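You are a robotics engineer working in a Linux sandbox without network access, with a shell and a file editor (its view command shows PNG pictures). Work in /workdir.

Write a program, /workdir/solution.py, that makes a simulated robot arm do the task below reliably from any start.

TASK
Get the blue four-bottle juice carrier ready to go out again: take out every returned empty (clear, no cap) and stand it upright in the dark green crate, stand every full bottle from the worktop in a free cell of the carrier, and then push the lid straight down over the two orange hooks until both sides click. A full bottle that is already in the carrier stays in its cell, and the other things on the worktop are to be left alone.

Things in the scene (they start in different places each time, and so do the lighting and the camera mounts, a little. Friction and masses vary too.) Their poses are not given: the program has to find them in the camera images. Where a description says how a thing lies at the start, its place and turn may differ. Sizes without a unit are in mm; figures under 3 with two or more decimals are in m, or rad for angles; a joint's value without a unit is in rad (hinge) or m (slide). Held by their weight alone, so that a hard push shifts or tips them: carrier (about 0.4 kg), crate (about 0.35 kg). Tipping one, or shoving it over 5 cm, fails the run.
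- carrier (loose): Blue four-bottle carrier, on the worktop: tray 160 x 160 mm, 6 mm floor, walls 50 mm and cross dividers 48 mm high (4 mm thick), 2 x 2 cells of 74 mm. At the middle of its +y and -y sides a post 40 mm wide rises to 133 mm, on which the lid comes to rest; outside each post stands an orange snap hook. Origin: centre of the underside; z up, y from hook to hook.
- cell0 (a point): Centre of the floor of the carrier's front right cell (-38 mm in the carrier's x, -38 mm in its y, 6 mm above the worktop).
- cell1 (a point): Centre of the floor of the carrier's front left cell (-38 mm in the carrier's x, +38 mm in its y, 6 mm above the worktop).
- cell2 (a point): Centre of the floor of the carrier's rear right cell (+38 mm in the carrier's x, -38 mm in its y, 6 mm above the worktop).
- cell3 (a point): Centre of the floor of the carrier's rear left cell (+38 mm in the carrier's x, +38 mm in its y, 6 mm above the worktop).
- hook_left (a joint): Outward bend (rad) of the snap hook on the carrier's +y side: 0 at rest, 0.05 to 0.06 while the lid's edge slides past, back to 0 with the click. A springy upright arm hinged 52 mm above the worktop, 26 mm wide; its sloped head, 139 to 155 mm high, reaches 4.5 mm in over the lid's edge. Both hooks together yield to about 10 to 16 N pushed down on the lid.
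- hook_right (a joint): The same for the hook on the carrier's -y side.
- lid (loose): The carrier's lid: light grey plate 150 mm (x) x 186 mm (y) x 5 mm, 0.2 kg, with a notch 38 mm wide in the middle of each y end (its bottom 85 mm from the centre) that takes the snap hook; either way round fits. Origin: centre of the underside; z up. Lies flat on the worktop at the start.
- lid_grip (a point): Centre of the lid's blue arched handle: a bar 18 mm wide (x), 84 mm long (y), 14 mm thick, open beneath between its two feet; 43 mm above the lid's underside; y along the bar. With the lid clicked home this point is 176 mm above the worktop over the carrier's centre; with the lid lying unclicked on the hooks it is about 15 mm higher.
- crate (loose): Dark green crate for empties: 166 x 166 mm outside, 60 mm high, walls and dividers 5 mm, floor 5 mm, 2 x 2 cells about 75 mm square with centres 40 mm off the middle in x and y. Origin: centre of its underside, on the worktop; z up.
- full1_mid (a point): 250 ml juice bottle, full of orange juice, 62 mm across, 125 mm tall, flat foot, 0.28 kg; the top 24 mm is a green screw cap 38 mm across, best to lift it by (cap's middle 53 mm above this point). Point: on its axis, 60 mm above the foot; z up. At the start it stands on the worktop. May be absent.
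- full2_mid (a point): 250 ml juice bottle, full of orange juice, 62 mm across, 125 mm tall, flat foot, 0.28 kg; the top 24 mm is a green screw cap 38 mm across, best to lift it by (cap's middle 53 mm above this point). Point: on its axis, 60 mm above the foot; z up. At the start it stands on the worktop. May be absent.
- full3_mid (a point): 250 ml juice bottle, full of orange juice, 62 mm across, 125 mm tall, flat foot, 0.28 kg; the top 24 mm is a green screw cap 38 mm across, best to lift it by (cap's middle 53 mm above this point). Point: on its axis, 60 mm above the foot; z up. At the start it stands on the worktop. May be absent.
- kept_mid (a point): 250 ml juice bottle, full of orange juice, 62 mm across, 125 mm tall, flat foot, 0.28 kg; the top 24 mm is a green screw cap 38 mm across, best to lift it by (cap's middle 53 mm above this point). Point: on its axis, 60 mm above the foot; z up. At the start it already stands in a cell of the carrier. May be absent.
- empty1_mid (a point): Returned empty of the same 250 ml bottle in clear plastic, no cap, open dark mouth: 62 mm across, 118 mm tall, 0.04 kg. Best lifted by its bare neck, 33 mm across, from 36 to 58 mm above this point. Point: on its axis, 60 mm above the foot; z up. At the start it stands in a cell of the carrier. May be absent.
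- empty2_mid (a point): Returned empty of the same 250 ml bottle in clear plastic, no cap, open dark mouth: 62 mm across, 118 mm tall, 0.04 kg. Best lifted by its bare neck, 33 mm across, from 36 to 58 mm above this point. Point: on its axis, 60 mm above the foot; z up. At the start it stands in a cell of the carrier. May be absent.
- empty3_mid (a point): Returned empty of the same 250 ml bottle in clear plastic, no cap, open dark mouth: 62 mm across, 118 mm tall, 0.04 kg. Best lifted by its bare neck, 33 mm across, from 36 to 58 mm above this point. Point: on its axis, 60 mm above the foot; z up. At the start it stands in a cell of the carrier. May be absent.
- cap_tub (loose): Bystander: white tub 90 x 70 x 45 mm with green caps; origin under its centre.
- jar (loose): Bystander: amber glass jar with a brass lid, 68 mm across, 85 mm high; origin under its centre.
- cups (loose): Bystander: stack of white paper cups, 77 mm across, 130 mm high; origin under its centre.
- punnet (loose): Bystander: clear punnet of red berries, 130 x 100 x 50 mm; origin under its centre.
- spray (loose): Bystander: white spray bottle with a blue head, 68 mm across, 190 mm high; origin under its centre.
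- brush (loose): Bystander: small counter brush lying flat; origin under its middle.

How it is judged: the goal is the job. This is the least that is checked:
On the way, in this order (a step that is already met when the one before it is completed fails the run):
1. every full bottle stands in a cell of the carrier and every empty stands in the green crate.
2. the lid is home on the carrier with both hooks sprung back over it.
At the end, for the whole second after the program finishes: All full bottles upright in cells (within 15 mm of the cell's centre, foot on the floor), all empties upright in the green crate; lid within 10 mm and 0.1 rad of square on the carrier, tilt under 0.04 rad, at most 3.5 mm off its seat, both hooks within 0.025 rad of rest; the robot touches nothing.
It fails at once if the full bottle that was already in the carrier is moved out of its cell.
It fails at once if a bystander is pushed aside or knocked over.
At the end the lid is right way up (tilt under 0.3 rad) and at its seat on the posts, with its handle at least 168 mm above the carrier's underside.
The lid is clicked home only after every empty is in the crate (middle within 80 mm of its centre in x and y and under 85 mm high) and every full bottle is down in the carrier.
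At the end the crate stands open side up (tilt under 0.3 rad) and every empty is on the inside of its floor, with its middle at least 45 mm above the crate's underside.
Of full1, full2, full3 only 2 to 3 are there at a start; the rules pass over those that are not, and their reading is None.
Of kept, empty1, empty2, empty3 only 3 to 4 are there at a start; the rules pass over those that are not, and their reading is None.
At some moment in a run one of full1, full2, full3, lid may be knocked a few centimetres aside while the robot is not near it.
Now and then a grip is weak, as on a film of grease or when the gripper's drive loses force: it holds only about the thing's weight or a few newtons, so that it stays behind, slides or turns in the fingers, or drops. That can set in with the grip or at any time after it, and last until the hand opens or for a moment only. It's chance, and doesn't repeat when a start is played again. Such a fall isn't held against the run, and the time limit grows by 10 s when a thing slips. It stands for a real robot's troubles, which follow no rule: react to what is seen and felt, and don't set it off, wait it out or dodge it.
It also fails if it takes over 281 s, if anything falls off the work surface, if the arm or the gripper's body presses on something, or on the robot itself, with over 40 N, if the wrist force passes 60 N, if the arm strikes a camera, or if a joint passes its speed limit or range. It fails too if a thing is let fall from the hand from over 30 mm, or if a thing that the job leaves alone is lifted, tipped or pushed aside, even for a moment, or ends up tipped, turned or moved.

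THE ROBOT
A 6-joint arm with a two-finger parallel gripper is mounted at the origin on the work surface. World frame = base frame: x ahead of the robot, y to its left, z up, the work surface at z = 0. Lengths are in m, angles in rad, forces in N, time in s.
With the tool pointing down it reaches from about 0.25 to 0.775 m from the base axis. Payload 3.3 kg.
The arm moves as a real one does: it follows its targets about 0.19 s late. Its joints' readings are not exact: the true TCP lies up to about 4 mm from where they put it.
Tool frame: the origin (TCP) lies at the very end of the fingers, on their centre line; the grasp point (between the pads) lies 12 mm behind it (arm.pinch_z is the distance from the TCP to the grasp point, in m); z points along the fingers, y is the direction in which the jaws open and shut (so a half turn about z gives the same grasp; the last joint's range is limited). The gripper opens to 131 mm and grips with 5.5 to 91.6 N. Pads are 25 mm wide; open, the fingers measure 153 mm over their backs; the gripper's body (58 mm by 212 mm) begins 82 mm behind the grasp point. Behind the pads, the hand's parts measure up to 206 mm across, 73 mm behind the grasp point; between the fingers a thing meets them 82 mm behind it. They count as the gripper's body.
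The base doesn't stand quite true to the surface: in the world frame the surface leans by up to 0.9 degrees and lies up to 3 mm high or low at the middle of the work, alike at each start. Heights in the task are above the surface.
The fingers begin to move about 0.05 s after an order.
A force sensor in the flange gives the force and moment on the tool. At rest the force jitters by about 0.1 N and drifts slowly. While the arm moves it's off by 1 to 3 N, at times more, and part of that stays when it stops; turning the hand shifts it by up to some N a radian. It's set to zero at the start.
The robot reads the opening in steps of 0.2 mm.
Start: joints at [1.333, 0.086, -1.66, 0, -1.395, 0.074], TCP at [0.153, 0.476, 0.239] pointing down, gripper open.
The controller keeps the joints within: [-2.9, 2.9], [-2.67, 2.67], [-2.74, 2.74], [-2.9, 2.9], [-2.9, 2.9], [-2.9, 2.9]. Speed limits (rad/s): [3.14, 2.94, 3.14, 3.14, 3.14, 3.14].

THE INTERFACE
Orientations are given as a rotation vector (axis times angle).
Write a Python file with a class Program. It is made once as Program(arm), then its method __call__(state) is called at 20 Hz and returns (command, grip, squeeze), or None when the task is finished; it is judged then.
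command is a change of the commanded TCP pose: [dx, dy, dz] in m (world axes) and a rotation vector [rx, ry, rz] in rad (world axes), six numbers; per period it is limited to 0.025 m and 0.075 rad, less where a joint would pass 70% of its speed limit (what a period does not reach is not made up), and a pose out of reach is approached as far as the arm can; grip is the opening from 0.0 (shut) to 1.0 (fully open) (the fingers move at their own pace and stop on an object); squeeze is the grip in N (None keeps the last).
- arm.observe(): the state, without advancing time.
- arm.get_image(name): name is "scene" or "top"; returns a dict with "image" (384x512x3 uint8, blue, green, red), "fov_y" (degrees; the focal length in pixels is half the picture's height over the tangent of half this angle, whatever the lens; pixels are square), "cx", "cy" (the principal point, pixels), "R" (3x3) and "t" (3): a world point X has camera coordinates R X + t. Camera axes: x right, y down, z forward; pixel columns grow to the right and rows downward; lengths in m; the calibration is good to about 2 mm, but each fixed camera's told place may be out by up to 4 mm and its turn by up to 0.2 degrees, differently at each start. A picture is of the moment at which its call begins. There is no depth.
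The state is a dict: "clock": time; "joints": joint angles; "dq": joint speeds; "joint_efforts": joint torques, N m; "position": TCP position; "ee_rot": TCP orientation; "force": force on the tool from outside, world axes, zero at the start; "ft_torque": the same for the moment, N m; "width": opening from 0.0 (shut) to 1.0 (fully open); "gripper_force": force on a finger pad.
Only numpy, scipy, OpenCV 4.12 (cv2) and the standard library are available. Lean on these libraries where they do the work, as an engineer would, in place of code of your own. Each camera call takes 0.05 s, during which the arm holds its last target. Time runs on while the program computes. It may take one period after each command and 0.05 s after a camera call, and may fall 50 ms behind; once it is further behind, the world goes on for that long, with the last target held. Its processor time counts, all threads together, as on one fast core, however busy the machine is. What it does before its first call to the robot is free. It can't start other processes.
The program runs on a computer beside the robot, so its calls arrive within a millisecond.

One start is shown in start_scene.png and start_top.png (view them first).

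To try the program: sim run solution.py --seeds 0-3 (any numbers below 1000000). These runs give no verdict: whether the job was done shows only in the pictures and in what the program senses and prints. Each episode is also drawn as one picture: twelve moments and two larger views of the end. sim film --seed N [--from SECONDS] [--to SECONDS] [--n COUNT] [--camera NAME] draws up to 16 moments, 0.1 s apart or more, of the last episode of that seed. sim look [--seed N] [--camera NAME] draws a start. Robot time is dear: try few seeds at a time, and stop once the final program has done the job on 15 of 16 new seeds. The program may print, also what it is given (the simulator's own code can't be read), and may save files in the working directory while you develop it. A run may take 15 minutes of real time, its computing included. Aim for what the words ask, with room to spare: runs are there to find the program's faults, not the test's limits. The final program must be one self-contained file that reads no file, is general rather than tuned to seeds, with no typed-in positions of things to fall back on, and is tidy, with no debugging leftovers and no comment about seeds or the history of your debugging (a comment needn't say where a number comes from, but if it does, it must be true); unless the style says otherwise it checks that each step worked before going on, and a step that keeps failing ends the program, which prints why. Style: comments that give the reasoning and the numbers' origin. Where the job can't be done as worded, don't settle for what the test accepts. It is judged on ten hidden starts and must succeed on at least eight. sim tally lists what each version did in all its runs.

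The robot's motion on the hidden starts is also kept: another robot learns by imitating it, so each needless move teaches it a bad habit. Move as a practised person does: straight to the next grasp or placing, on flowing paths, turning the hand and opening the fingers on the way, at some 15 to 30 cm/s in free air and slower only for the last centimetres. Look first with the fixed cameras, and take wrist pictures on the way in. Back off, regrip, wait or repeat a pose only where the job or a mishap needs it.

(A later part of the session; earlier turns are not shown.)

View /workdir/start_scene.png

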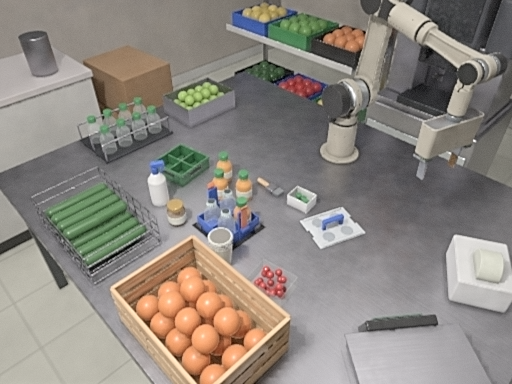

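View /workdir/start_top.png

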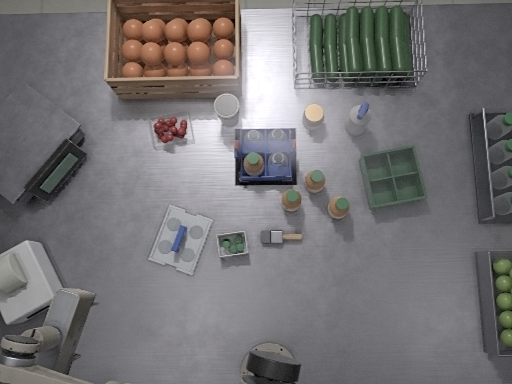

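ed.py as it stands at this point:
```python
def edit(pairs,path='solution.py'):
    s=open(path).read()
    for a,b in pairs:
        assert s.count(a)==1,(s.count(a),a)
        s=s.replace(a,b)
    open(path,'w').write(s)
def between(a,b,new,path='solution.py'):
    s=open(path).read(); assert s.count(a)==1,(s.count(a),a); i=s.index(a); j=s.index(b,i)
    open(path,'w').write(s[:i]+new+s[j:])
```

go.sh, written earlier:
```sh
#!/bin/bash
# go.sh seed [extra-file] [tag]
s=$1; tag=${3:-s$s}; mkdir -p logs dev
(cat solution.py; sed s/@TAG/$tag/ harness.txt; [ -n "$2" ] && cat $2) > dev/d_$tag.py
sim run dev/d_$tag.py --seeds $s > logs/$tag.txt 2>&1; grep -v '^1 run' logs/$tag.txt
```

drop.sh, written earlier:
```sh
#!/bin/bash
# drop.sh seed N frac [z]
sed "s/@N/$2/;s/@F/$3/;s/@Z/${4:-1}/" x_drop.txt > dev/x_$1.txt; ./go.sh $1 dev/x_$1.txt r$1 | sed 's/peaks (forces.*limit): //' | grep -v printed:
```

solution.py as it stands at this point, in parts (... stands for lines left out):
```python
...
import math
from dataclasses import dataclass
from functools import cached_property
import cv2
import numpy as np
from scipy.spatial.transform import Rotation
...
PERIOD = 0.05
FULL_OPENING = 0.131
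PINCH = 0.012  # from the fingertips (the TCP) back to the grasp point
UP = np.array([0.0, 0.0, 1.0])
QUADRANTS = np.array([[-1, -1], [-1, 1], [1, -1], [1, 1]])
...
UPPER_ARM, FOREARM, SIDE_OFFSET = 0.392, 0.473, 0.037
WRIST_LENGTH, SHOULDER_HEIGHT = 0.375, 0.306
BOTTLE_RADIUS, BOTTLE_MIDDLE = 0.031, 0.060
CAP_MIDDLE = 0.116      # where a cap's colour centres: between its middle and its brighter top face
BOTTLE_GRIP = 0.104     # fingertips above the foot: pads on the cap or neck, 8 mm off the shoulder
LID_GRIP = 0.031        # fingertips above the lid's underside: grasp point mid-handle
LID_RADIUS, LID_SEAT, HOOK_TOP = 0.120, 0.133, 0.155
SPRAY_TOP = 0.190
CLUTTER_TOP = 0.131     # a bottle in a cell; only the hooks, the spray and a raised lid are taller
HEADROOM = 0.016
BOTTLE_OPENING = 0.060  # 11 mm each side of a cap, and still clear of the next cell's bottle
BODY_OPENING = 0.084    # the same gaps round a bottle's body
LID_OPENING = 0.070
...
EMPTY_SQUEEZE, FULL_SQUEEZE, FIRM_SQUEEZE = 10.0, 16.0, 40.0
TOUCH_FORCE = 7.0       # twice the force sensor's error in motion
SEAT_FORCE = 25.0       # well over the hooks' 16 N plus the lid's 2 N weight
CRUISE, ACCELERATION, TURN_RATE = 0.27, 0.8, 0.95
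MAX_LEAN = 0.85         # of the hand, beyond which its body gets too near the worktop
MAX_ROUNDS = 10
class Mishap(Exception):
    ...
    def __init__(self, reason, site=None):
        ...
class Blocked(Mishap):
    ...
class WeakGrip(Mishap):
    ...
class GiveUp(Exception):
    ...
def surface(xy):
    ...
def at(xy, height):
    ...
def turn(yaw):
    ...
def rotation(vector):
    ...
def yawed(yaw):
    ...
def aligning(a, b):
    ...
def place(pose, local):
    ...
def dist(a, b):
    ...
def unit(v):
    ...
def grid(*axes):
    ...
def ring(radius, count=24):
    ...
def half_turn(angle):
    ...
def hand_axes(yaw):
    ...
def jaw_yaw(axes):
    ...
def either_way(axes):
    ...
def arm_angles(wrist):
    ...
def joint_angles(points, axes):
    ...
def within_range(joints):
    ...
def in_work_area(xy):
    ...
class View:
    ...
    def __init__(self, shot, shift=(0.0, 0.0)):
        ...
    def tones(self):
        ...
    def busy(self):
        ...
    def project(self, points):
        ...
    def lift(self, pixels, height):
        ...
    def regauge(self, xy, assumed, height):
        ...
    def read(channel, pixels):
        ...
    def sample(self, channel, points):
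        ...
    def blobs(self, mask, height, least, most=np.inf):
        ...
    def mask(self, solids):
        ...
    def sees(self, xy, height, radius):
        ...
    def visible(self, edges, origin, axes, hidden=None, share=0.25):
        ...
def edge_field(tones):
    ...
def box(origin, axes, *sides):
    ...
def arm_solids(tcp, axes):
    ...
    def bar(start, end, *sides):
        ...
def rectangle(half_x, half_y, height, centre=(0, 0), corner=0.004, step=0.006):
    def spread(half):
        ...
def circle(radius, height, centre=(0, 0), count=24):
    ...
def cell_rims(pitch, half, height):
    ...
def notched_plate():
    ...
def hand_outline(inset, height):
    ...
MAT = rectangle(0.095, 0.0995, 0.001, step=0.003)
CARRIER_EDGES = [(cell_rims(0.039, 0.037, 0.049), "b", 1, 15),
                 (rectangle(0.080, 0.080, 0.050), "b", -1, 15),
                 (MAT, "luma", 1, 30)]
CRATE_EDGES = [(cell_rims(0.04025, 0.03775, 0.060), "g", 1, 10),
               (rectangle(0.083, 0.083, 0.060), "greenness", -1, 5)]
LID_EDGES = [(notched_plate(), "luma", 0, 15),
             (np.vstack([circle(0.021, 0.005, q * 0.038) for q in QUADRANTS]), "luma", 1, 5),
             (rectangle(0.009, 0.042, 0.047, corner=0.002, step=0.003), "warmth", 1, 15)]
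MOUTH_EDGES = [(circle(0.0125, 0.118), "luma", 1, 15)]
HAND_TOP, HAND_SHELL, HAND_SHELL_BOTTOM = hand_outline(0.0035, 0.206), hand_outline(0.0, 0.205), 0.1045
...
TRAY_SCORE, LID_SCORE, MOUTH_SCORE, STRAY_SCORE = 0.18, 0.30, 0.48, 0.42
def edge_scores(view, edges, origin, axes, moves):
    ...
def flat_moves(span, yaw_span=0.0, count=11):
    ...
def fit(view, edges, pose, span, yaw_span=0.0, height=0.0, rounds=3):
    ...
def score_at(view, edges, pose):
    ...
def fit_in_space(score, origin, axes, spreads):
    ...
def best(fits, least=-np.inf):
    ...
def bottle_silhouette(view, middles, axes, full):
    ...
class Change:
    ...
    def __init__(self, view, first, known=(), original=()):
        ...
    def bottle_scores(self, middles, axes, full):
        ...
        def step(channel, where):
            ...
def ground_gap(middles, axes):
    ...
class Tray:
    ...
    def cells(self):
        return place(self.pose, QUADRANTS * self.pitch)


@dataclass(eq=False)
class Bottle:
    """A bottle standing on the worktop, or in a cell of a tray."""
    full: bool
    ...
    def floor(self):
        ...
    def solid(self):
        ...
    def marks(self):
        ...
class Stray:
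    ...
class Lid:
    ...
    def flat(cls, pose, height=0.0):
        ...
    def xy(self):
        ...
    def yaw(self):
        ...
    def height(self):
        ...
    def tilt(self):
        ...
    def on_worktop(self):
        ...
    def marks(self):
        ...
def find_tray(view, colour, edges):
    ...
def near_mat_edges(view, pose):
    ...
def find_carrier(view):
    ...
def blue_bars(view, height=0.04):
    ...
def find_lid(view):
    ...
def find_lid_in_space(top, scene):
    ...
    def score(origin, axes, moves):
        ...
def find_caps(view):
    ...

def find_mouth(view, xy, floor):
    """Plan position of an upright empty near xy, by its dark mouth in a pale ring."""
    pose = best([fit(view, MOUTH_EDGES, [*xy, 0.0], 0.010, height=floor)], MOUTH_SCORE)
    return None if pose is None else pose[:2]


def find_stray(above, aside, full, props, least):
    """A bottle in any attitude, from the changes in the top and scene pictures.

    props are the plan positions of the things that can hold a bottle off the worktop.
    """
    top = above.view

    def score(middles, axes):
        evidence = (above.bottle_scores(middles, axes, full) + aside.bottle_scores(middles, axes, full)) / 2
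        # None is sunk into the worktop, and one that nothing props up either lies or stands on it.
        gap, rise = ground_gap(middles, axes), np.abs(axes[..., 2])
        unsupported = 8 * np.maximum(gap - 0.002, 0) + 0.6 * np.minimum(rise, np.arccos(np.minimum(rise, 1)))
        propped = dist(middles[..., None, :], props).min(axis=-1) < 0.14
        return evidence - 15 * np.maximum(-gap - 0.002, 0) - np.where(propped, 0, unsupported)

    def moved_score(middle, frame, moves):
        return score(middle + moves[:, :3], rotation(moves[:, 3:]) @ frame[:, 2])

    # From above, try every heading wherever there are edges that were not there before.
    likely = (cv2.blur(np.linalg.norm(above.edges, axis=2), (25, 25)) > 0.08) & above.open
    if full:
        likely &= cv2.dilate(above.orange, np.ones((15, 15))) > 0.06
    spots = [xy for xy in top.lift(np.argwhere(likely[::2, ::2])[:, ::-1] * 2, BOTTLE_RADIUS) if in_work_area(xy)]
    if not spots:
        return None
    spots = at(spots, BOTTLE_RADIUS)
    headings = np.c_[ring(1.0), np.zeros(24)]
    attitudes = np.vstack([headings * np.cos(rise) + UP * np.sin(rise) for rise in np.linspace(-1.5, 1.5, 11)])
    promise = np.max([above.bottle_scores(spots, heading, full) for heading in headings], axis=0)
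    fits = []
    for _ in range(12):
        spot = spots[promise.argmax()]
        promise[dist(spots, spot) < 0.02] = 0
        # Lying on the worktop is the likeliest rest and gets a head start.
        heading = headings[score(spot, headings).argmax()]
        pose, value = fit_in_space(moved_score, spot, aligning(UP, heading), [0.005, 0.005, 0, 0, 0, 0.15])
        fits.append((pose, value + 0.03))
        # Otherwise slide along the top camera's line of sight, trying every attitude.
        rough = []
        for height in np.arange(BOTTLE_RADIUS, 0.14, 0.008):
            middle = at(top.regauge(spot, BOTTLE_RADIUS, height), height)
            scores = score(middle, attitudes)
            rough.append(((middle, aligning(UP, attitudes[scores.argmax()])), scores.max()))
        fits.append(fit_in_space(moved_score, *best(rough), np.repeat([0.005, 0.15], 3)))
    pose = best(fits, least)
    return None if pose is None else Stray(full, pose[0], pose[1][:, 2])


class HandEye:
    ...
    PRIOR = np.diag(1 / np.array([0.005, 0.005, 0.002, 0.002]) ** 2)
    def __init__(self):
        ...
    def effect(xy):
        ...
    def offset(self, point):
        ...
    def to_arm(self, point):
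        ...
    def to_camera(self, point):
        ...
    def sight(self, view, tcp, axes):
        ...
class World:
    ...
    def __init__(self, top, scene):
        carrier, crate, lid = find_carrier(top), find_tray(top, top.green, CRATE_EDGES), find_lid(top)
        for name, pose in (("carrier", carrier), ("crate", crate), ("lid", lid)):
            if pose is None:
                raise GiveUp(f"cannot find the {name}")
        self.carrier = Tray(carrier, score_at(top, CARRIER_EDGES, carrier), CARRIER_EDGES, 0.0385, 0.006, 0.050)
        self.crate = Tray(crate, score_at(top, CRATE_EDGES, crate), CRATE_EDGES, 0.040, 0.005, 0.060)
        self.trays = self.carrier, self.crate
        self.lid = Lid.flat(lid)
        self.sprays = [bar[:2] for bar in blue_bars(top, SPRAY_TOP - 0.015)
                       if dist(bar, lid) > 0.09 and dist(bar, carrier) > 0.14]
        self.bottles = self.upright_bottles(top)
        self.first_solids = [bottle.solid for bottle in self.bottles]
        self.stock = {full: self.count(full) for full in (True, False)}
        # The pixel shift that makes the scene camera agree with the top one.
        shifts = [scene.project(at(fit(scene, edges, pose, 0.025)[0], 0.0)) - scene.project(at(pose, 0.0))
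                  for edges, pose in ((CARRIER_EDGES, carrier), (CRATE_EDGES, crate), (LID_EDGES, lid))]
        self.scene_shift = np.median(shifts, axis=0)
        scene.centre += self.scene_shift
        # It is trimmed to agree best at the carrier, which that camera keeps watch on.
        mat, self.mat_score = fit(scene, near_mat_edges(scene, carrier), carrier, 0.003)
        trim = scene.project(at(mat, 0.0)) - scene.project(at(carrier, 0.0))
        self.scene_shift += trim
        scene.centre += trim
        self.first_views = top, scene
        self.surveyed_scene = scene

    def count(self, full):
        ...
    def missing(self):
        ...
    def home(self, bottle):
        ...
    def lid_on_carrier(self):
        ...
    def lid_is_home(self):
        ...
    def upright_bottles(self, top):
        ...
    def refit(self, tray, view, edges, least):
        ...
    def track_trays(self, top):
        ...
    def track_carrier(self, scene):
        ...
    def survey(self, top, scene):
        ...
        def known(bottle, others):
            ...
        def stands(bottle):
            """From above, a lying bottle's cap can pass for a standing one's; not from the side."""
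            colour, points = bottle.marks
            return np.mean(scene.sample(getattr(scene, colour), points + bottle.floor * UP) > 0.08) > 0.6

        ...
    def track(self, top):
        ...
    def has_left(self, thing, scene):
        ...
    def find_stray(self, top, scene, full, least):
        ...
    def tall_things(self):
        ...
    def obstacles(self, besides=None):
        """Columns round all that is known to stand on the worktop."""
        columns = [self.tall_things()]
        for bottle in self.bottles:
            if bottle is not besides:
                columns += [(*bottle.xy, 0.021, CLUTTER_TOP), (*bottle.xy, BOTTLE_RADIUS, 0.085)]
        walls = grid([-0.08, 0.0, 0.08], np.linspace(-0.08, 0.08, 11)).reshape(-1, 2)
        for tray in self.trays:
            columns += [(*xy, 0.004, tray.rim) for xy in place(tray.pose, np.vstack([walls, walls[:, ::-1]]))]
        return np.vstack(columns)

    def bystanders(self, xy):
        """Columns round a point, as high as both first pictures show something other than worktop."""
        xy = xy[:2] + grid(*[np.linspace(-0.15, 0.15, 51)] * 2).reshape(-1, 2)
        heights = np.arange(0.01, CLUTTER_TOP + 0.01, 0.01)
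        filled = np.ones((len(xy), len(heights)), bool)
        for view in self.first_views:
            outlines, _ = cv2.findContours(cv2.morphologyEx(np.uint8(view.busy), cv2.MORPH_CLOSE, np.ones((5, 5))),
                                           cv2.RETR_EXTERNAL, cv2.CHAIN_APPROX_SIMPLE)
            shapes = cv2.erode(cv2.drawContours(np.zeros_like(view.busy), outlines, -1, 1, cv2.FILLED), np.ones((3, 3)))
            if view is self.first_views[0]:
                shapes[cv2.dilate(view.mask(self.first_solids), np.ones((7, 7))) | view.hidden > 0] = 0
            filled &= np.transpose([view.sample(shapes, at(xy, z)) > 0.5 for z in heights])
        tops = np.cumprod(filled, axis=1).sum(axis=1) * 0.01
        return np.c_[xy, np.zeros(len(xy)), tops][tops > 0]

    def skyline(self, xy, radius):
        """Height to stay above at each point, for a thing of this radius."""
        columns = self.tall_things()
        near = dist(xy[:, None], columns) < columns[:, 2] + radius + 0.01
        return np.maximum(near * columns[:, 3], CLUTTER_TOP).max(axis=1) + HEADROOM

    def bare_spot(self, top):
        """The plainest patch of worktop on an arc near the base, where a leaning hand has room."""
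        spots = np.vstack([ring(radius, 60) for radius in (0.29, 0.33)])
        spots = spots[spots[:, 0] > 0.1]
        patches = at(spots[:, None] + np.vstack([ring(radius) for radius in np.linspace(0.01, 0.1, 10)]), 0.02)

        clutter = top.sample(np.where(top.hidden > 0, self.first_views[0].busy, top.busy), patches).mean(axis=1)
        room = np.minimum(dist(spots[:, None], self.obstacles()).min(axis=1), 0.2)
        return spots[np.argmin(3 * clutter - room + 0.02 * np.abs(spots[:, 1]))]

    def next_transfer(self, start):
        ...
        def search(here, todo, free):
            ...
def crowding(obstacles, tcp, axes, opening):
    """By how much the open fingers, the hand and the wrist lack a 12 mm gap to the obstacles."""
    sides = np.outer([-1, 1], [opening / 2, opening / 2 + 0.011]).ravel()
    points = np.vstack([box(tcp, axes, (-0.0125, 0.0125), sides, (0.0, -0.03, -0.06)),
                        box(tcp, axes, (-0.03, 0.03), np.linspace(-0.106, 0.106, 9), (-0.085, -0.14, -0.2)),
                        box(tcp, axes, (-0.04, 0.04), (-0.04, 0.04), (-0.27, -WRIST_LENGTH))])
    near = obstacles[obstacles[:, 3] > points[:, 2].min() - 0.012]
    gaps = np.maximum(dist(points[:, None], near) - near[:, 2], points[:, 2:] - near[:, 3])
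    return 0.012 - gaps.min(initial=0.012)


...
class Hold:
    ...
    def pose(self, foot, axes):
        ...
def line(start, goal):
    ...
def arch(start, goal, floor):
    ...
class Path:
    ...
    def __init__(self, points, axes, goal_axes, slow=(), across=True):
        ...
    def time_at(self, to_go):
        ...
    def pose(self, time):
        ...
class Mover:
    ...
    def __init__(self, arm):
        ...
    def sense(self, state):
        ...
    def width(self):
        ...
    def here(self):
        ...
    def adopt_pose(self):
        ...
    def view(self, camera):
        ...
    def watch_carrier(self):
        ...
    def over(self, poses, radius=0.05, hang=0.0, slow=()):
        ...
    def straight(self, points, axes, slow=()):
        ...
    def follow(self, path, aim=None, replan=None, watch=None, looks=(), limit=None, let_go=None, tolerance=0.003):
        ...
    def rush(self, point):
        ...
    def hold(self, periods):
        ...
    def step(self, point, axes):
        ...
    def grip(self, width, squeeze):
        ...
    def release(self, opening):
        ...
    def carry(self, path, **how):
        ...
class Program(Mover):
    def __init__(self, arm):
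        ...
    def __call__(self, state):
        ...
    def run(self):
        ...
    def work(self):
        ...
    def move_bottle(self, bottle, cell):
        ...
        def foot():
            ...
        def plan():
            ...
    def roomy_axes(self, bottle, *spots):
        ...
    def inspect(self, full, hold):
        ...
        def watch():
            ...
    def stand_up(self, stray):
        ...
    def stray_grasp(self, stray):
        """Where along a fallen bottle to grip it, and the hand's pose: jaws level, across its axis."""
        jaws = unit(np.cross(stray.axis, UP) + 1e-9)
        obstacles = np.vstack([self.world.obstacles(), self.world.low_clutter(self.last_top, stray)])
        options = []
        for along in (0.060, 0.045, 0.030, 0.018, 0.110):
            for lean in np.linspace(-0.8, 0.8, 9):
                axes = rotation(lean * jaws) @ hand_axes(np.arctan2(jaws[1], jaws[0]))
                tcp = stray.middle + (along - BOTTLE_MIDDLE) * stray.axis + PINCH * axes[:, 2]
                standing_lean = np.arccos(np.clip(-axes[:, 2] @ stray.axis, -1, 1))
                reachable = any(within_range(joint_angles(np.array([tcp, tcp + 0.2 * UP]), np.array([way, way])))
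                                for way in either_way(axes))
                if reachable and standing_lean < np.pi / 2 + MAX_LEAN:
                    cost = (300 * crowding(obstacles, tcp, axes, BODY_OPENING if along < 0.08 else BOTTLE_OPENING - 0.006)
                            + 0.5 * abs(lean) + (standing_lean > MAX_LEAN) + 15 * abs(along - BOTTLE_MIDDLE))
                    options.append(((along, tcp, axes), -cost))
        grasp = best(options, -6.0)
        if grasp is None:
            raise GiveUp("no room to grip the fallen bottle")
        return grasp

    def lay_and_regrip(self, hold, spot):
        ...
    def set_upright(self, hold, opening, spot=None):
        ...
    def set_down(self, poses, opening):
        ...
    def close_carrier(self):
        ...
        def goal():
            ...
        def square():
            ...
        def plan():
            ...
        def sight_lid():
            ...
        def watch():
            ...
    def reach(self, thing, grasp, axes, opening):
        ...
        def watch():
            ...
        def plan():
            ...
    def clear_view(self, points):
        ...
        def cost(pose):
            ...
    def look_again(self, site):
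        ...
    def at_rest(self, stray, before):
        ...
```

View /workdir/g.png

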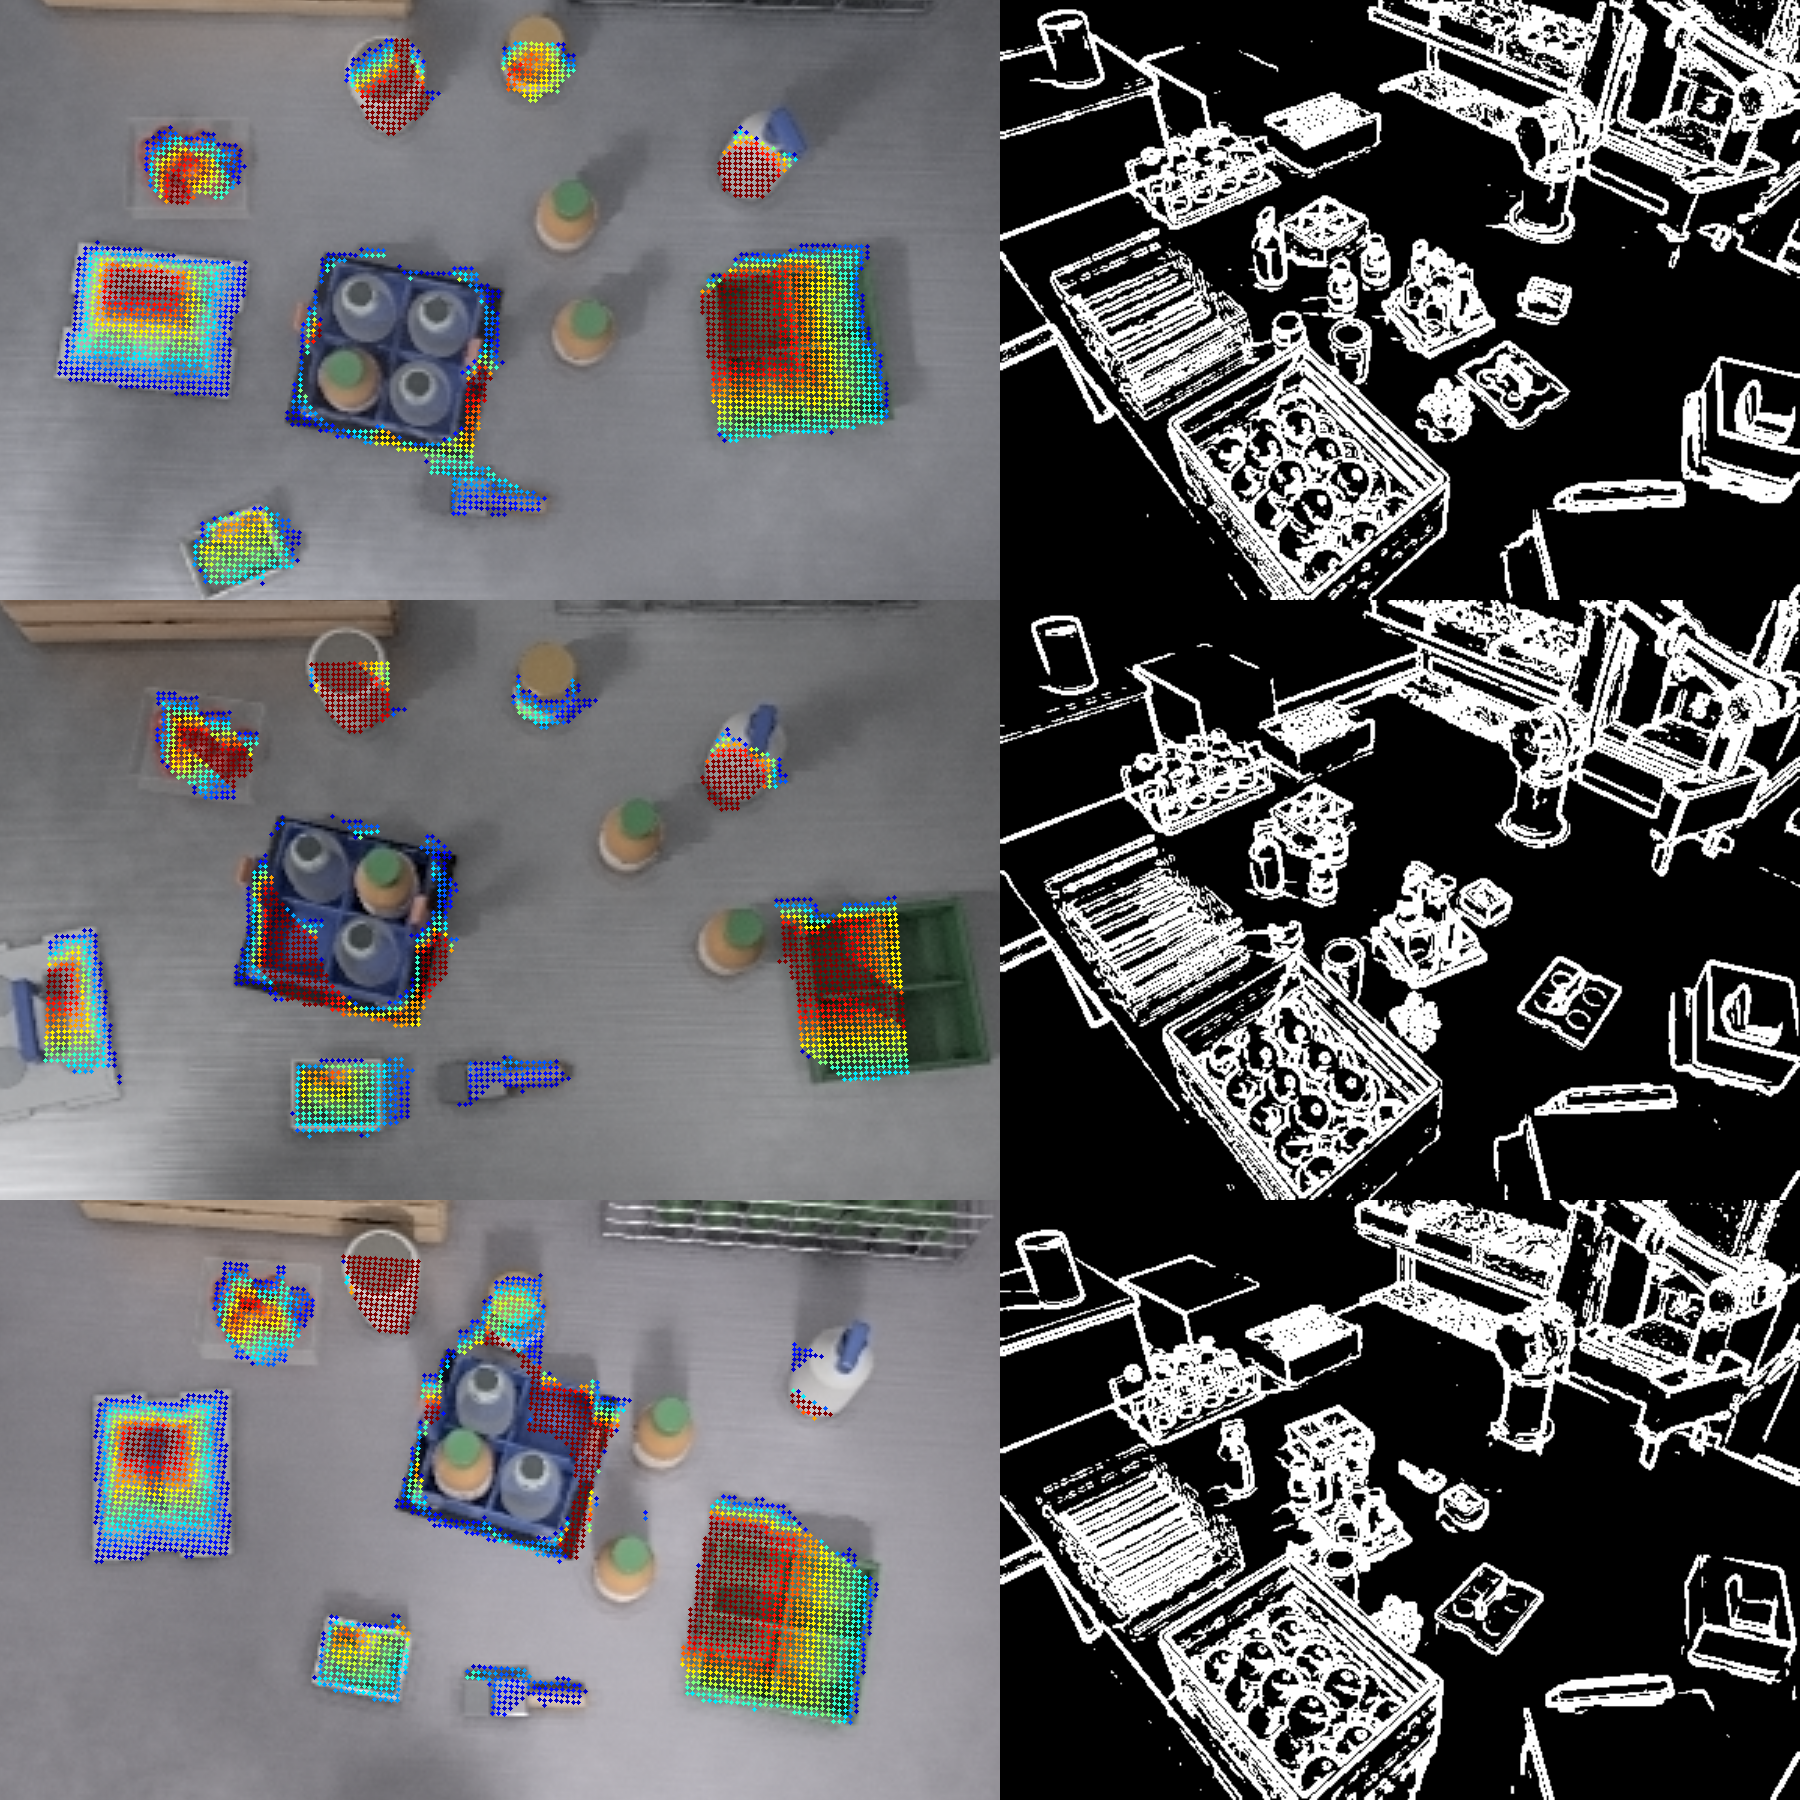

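```bash
cd /workdir && python - <<'E'
from ed import *
between('    def bystanders(','    def skyline(','')
edit([
('''def find_stray(above''','''def find_bystanders(top, scene, bottles, flat_poses):
    """Columns (x, y, radius, top), as high as both pictures show something other than worktop.

    The bottles and the things at the flat poses are left out.
    """
    def shapes(view):
        edges = cv2.morphologyEx(np.uint8(view.busy), cv2.MORPH_CLOSE, np.ones((5, 5)))
        outlines, _ = cv2.findContours(edges, cv2.RETR_EXTERNAL, cv2.CHAIN_APPROX_SIMPLE)
        return cv2.erode(cv2.drawContours(np.zeros_like(edges), outlines, -1, 1, cv2.FILLED), np.ones((3, 3)))

    above, aside = shapes(top), shapes(scene)
    above[cv2.dilate(top.mask([bottle.solid for bottle in bottles]), np.ones((7, 7))) | top.hidden > 0] = 0
    xy = grid(np.arange(0.1, 0.86, 0.008), np.arange(-0.6, 0.6, 0.008)).reshape(-1, 2)
    xy = xy[top.sample(above, at(xy, 0.01)) > 0]
    for pose in flat_poses:
        xy = xy[np.abs((xy - pose[:2]) @ turn(pose[2])).max(axis=1) > 0.112]
    heights = np.arange(0.01, CLUTTER_TOP, 0.01)
    filled = [top.sample(above, at(xy, z)) & scene.sample(aside, at(xy, z)) for z in heights]
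    tops = 0.01 * np.cumprod(filled, axis=0).sum(axis=0)
    return np.c_[xy, 0.06 * tops, tops][tops > 0]  # the radius allows for the cups' flare


def find_stray(above'''),
('''        self.first_views = top, scene
''','''        self.bystanders = find_bystanders(top, scene, self.bottles, (carrier, crate, lid))
        self.first_views = top, scene
'''),
('columns = [self.tall_things()]','columns = [self.tall_things(), self.bystanders]'),
('''        jaws = unit(np.cross(stray.axis, UP) + 1e-9)
        obstacles = np.vstack([self.world.obstacles(), self.world.low_clutter(self.last_top, stray)])
''','''        jaws, obstacles = unit(np.cross(stray.axis, UP) + 1e-9), self.world.obstacles()
'''),
('''    near = obstacles[obstacles[:, 3] > points[:, 2].min() - 0.012]''','''    near = obstacles[(obstacles[:, 3] > points[:, 2].min() - 0.012)
                     & (dist(obstacles, tcp) < dist(points, tcp).max() + obstacles[:, 2] + 0.012)]'''),
('''            """From above, a lying bottle's cap can pass for a standing one's; not from the side."""
            colour, points = bottle.marks
''','''            """From above, a fallen bottle's cap can pass for a standing one's; not from the side."""
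            if not bottle.tray and any(tray.covers(bottle.xy, BOTTLE_RADIUS - 0.005) for tray in self.trays):
                return False
            colour, points = bottle.marks
'''),
('''        return place(self.pose, QUADRANTS * self.pitch)
''','''        return place(self.pose, QUADRANTS * self.pitch)

    def covers(self, xy, radius):
        """Whether a disc overlaps the tray in plan."""
        outside = np.abs((xy - self.pose[:2]) @ turn(self.pose[2])) - 2 * self.pitch - 0.003
        return np.linalg.norm(np.maximum(outside, 0)) < radius
'''),
('''        room = np.minimum(dist(spots[:, None], self.obstacles()).min(axis=1), 0.2)''','''        room = np.minimum(dist(spots[:, None], self.obstacles()).min(axis=1), 0.2)'''),
])
E
sed -i 's/(s.held_width+.006)/((s.held_width or .05)+.006)/' x_drop.txt
cat > x_tilt.txt <<'E'
# grip the N-th bottle with a leaning hand, so that it hangs turned afterwards
_N=@N; _A=@A; _k=[0]; _reach=Program.reach
def _r(s,thing,grasp,axes,opening):
    _k[0]+=1
    if _k[0]==_N:
        a=rotation(_A*axes[:,1])@axes
        yield from _reach(s,thing,lambda:grasp()+PINCH*(UP+a[:,2]),a,opening)
    else: yield from _reach(s,thing,grasp,axes,opening)
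Program.reach=_r
_in=Program.inspect
def _i(s,*a):
    h=yield from _in(s,*a); print('inspect',h.foot.round(3),h.axis.round(2)); return h
Program.inspect=_i
E
cat > tilt.sh <<'E'
#!/bin/bash
sed "s/@N/$2/;s/@A/$3/" x_tilt.txt > dev/x_$1.txt; ./go.sh $1 dev/x_$1.txt r$1 | sed 's/peaks (forces.*limit): //' | grep -v printed:
E
chmod +x tilt.sh
(./drop.sh 1 6 0.9 > o1 & ./drop.sh 10 5 0.5 > o2 & ./tilt.sh 11 1 0.2 >o3 & ./tilt.sh 12 2 -0.15 >o4 & wait; cat o1 o2 o3 o4)
```

```text
seed 1: ran (116.12 s, 15.77 s of it while the program computed)
  {'wrist_N': 15.82, 'joint_speed': 0.29}
    DROP at 37.4 [ 0.665 -0.022  0.289] 0.038
    37.8 s: it slipped out of the fingers
    42.0 stray True [ 0.675 -0.02   0.078] [ 0.28 -0.59  0.76]
    45.5 s: met something on the way down
    50.5 stray True [ 0.675 -0.019  0.077] [ 0.27 -0.59  0.76]
    54.0 s: met something on the way down
    58.4 stray True [ 0.675 -0.019  0.076] [ 0.28 -0.6   0.75]
    61.7 s: met something on the way down
    66.9 stray True [ 0.675 -0.02   0.076] [ 0.28 -0.59  0.76]
    70.3 s: met something on the way down
    74.7 stray True [ 0.675 -0.019  0.076] [ 0.27 -0.59  0.76]
    78.1 s: met something on the way down
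    82.7 stray True [ 0.675 -0.019  0.076] [ 0.27 -0.59  0.76]
    86.1 s: met something on the way down
    90.8 stray True [ 0.675 -0.019  0.076] [ 0.27 -0.6   0.75]
    94.1 s: met something on the way down
    98.5 stray True [ 0.675 -0.019  0.076] [ 0.27 -0.59  0.76]
    101.8 s: met something on the way down
    106.0 stray True [ 0.675 -0.02   0.076] [ 0.27 -0.58  0.77]
    109.3 s: met something on the way down
    giving up: too many mishaps
    lid [ -4.6 405.6] h 0.0 tilt 0.000 yaw -1.126 stock {True: 4, False: 3} eye [-0.6  6.9 -1.   2. ] 49
seed 1 drawn, picture: /workdir/pics/film_60_1.png
seed 10: ran (70.79 s, 1.59 s of it while the program computed)
  {'wrist_N': 27.08, 'joint_speed': 0.4}
    DROP at 30.3 [0.588 0.011 0.282] 0.038
    30.7 s: it slipped out of the fingers
    34.7 stray True [0.723 0.099 0.031] [0.43 0.9  0.  ]
    done: the bottles are exchanged and the lid is seen to be home
    lid [-0.6 -0.4] h 134.0 tilt 0.039 yaw -0.002 stock {True: 3, False: 3} eye [ 2.8 -1.  -2.8  2.9] 27
seed 10 drawn, picture: /workdir/pics/film_61_10.png
seed 11: ran (101.14 s, 1.74 s of it while the program computed)
  {'wrist_N': 42.76, 'joint_speed': 0.35}
    6.3 s: the bottle caught on the cell's rim
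    inspect [-0.064  0.     0.08 ] [ 0.59  0.   -0.81]
    9.7 s: the bottle caught on the cell's rim
    inspect [-0.086  0.     0.08 ] [ 0.68  0.   -0.73]
    72.9 s: the grip has gone weak
    giving up: too many mishaps
    lid [ 3.2 -5.8] h 145.0 tilt 0.155 yaw -0.007 stock {True: 4, False: 2} eye [-3.7  0.1 -0.5  1.4] 30
seed 11 drawn, picture: /workdir/pics/film_62_11.png
seed 12: ran (84.38 s, 6.43 s of it while the program computed)
  {'wrist_N': 26.7, 'joint_speed': 0.37}
    14.0 s: the bottle caught on the cell's rim
    inspect [ 0.028 -0.     0.098] [-0.27  0.   -0.96]
    16.6 s: the bottle caught on the cell's rim
    inspect [ 0.008 -0.     0.101] [-0.1  0.  -1. ]
    19.8 s: the bottle caught on the cell's rim
    inspect [ 0.017 -0.     0.1  ] [-0.17  0.   -0.98]
    26.8 s: set it down, to look at the cell and grip it anew
    50.1 s: the grip has gone weak
    giving up: the lid is on, but a bottle is out of place
    lid [0.5 0.7] h 133.0 tilt 0.006 yaw -0.002 stock {True: 4, False: 3} eye [ 2.4  1.2 -1.7  1.3] 33
seed 12 drawn, picture: /workdir/pics/film_59_12.png
```

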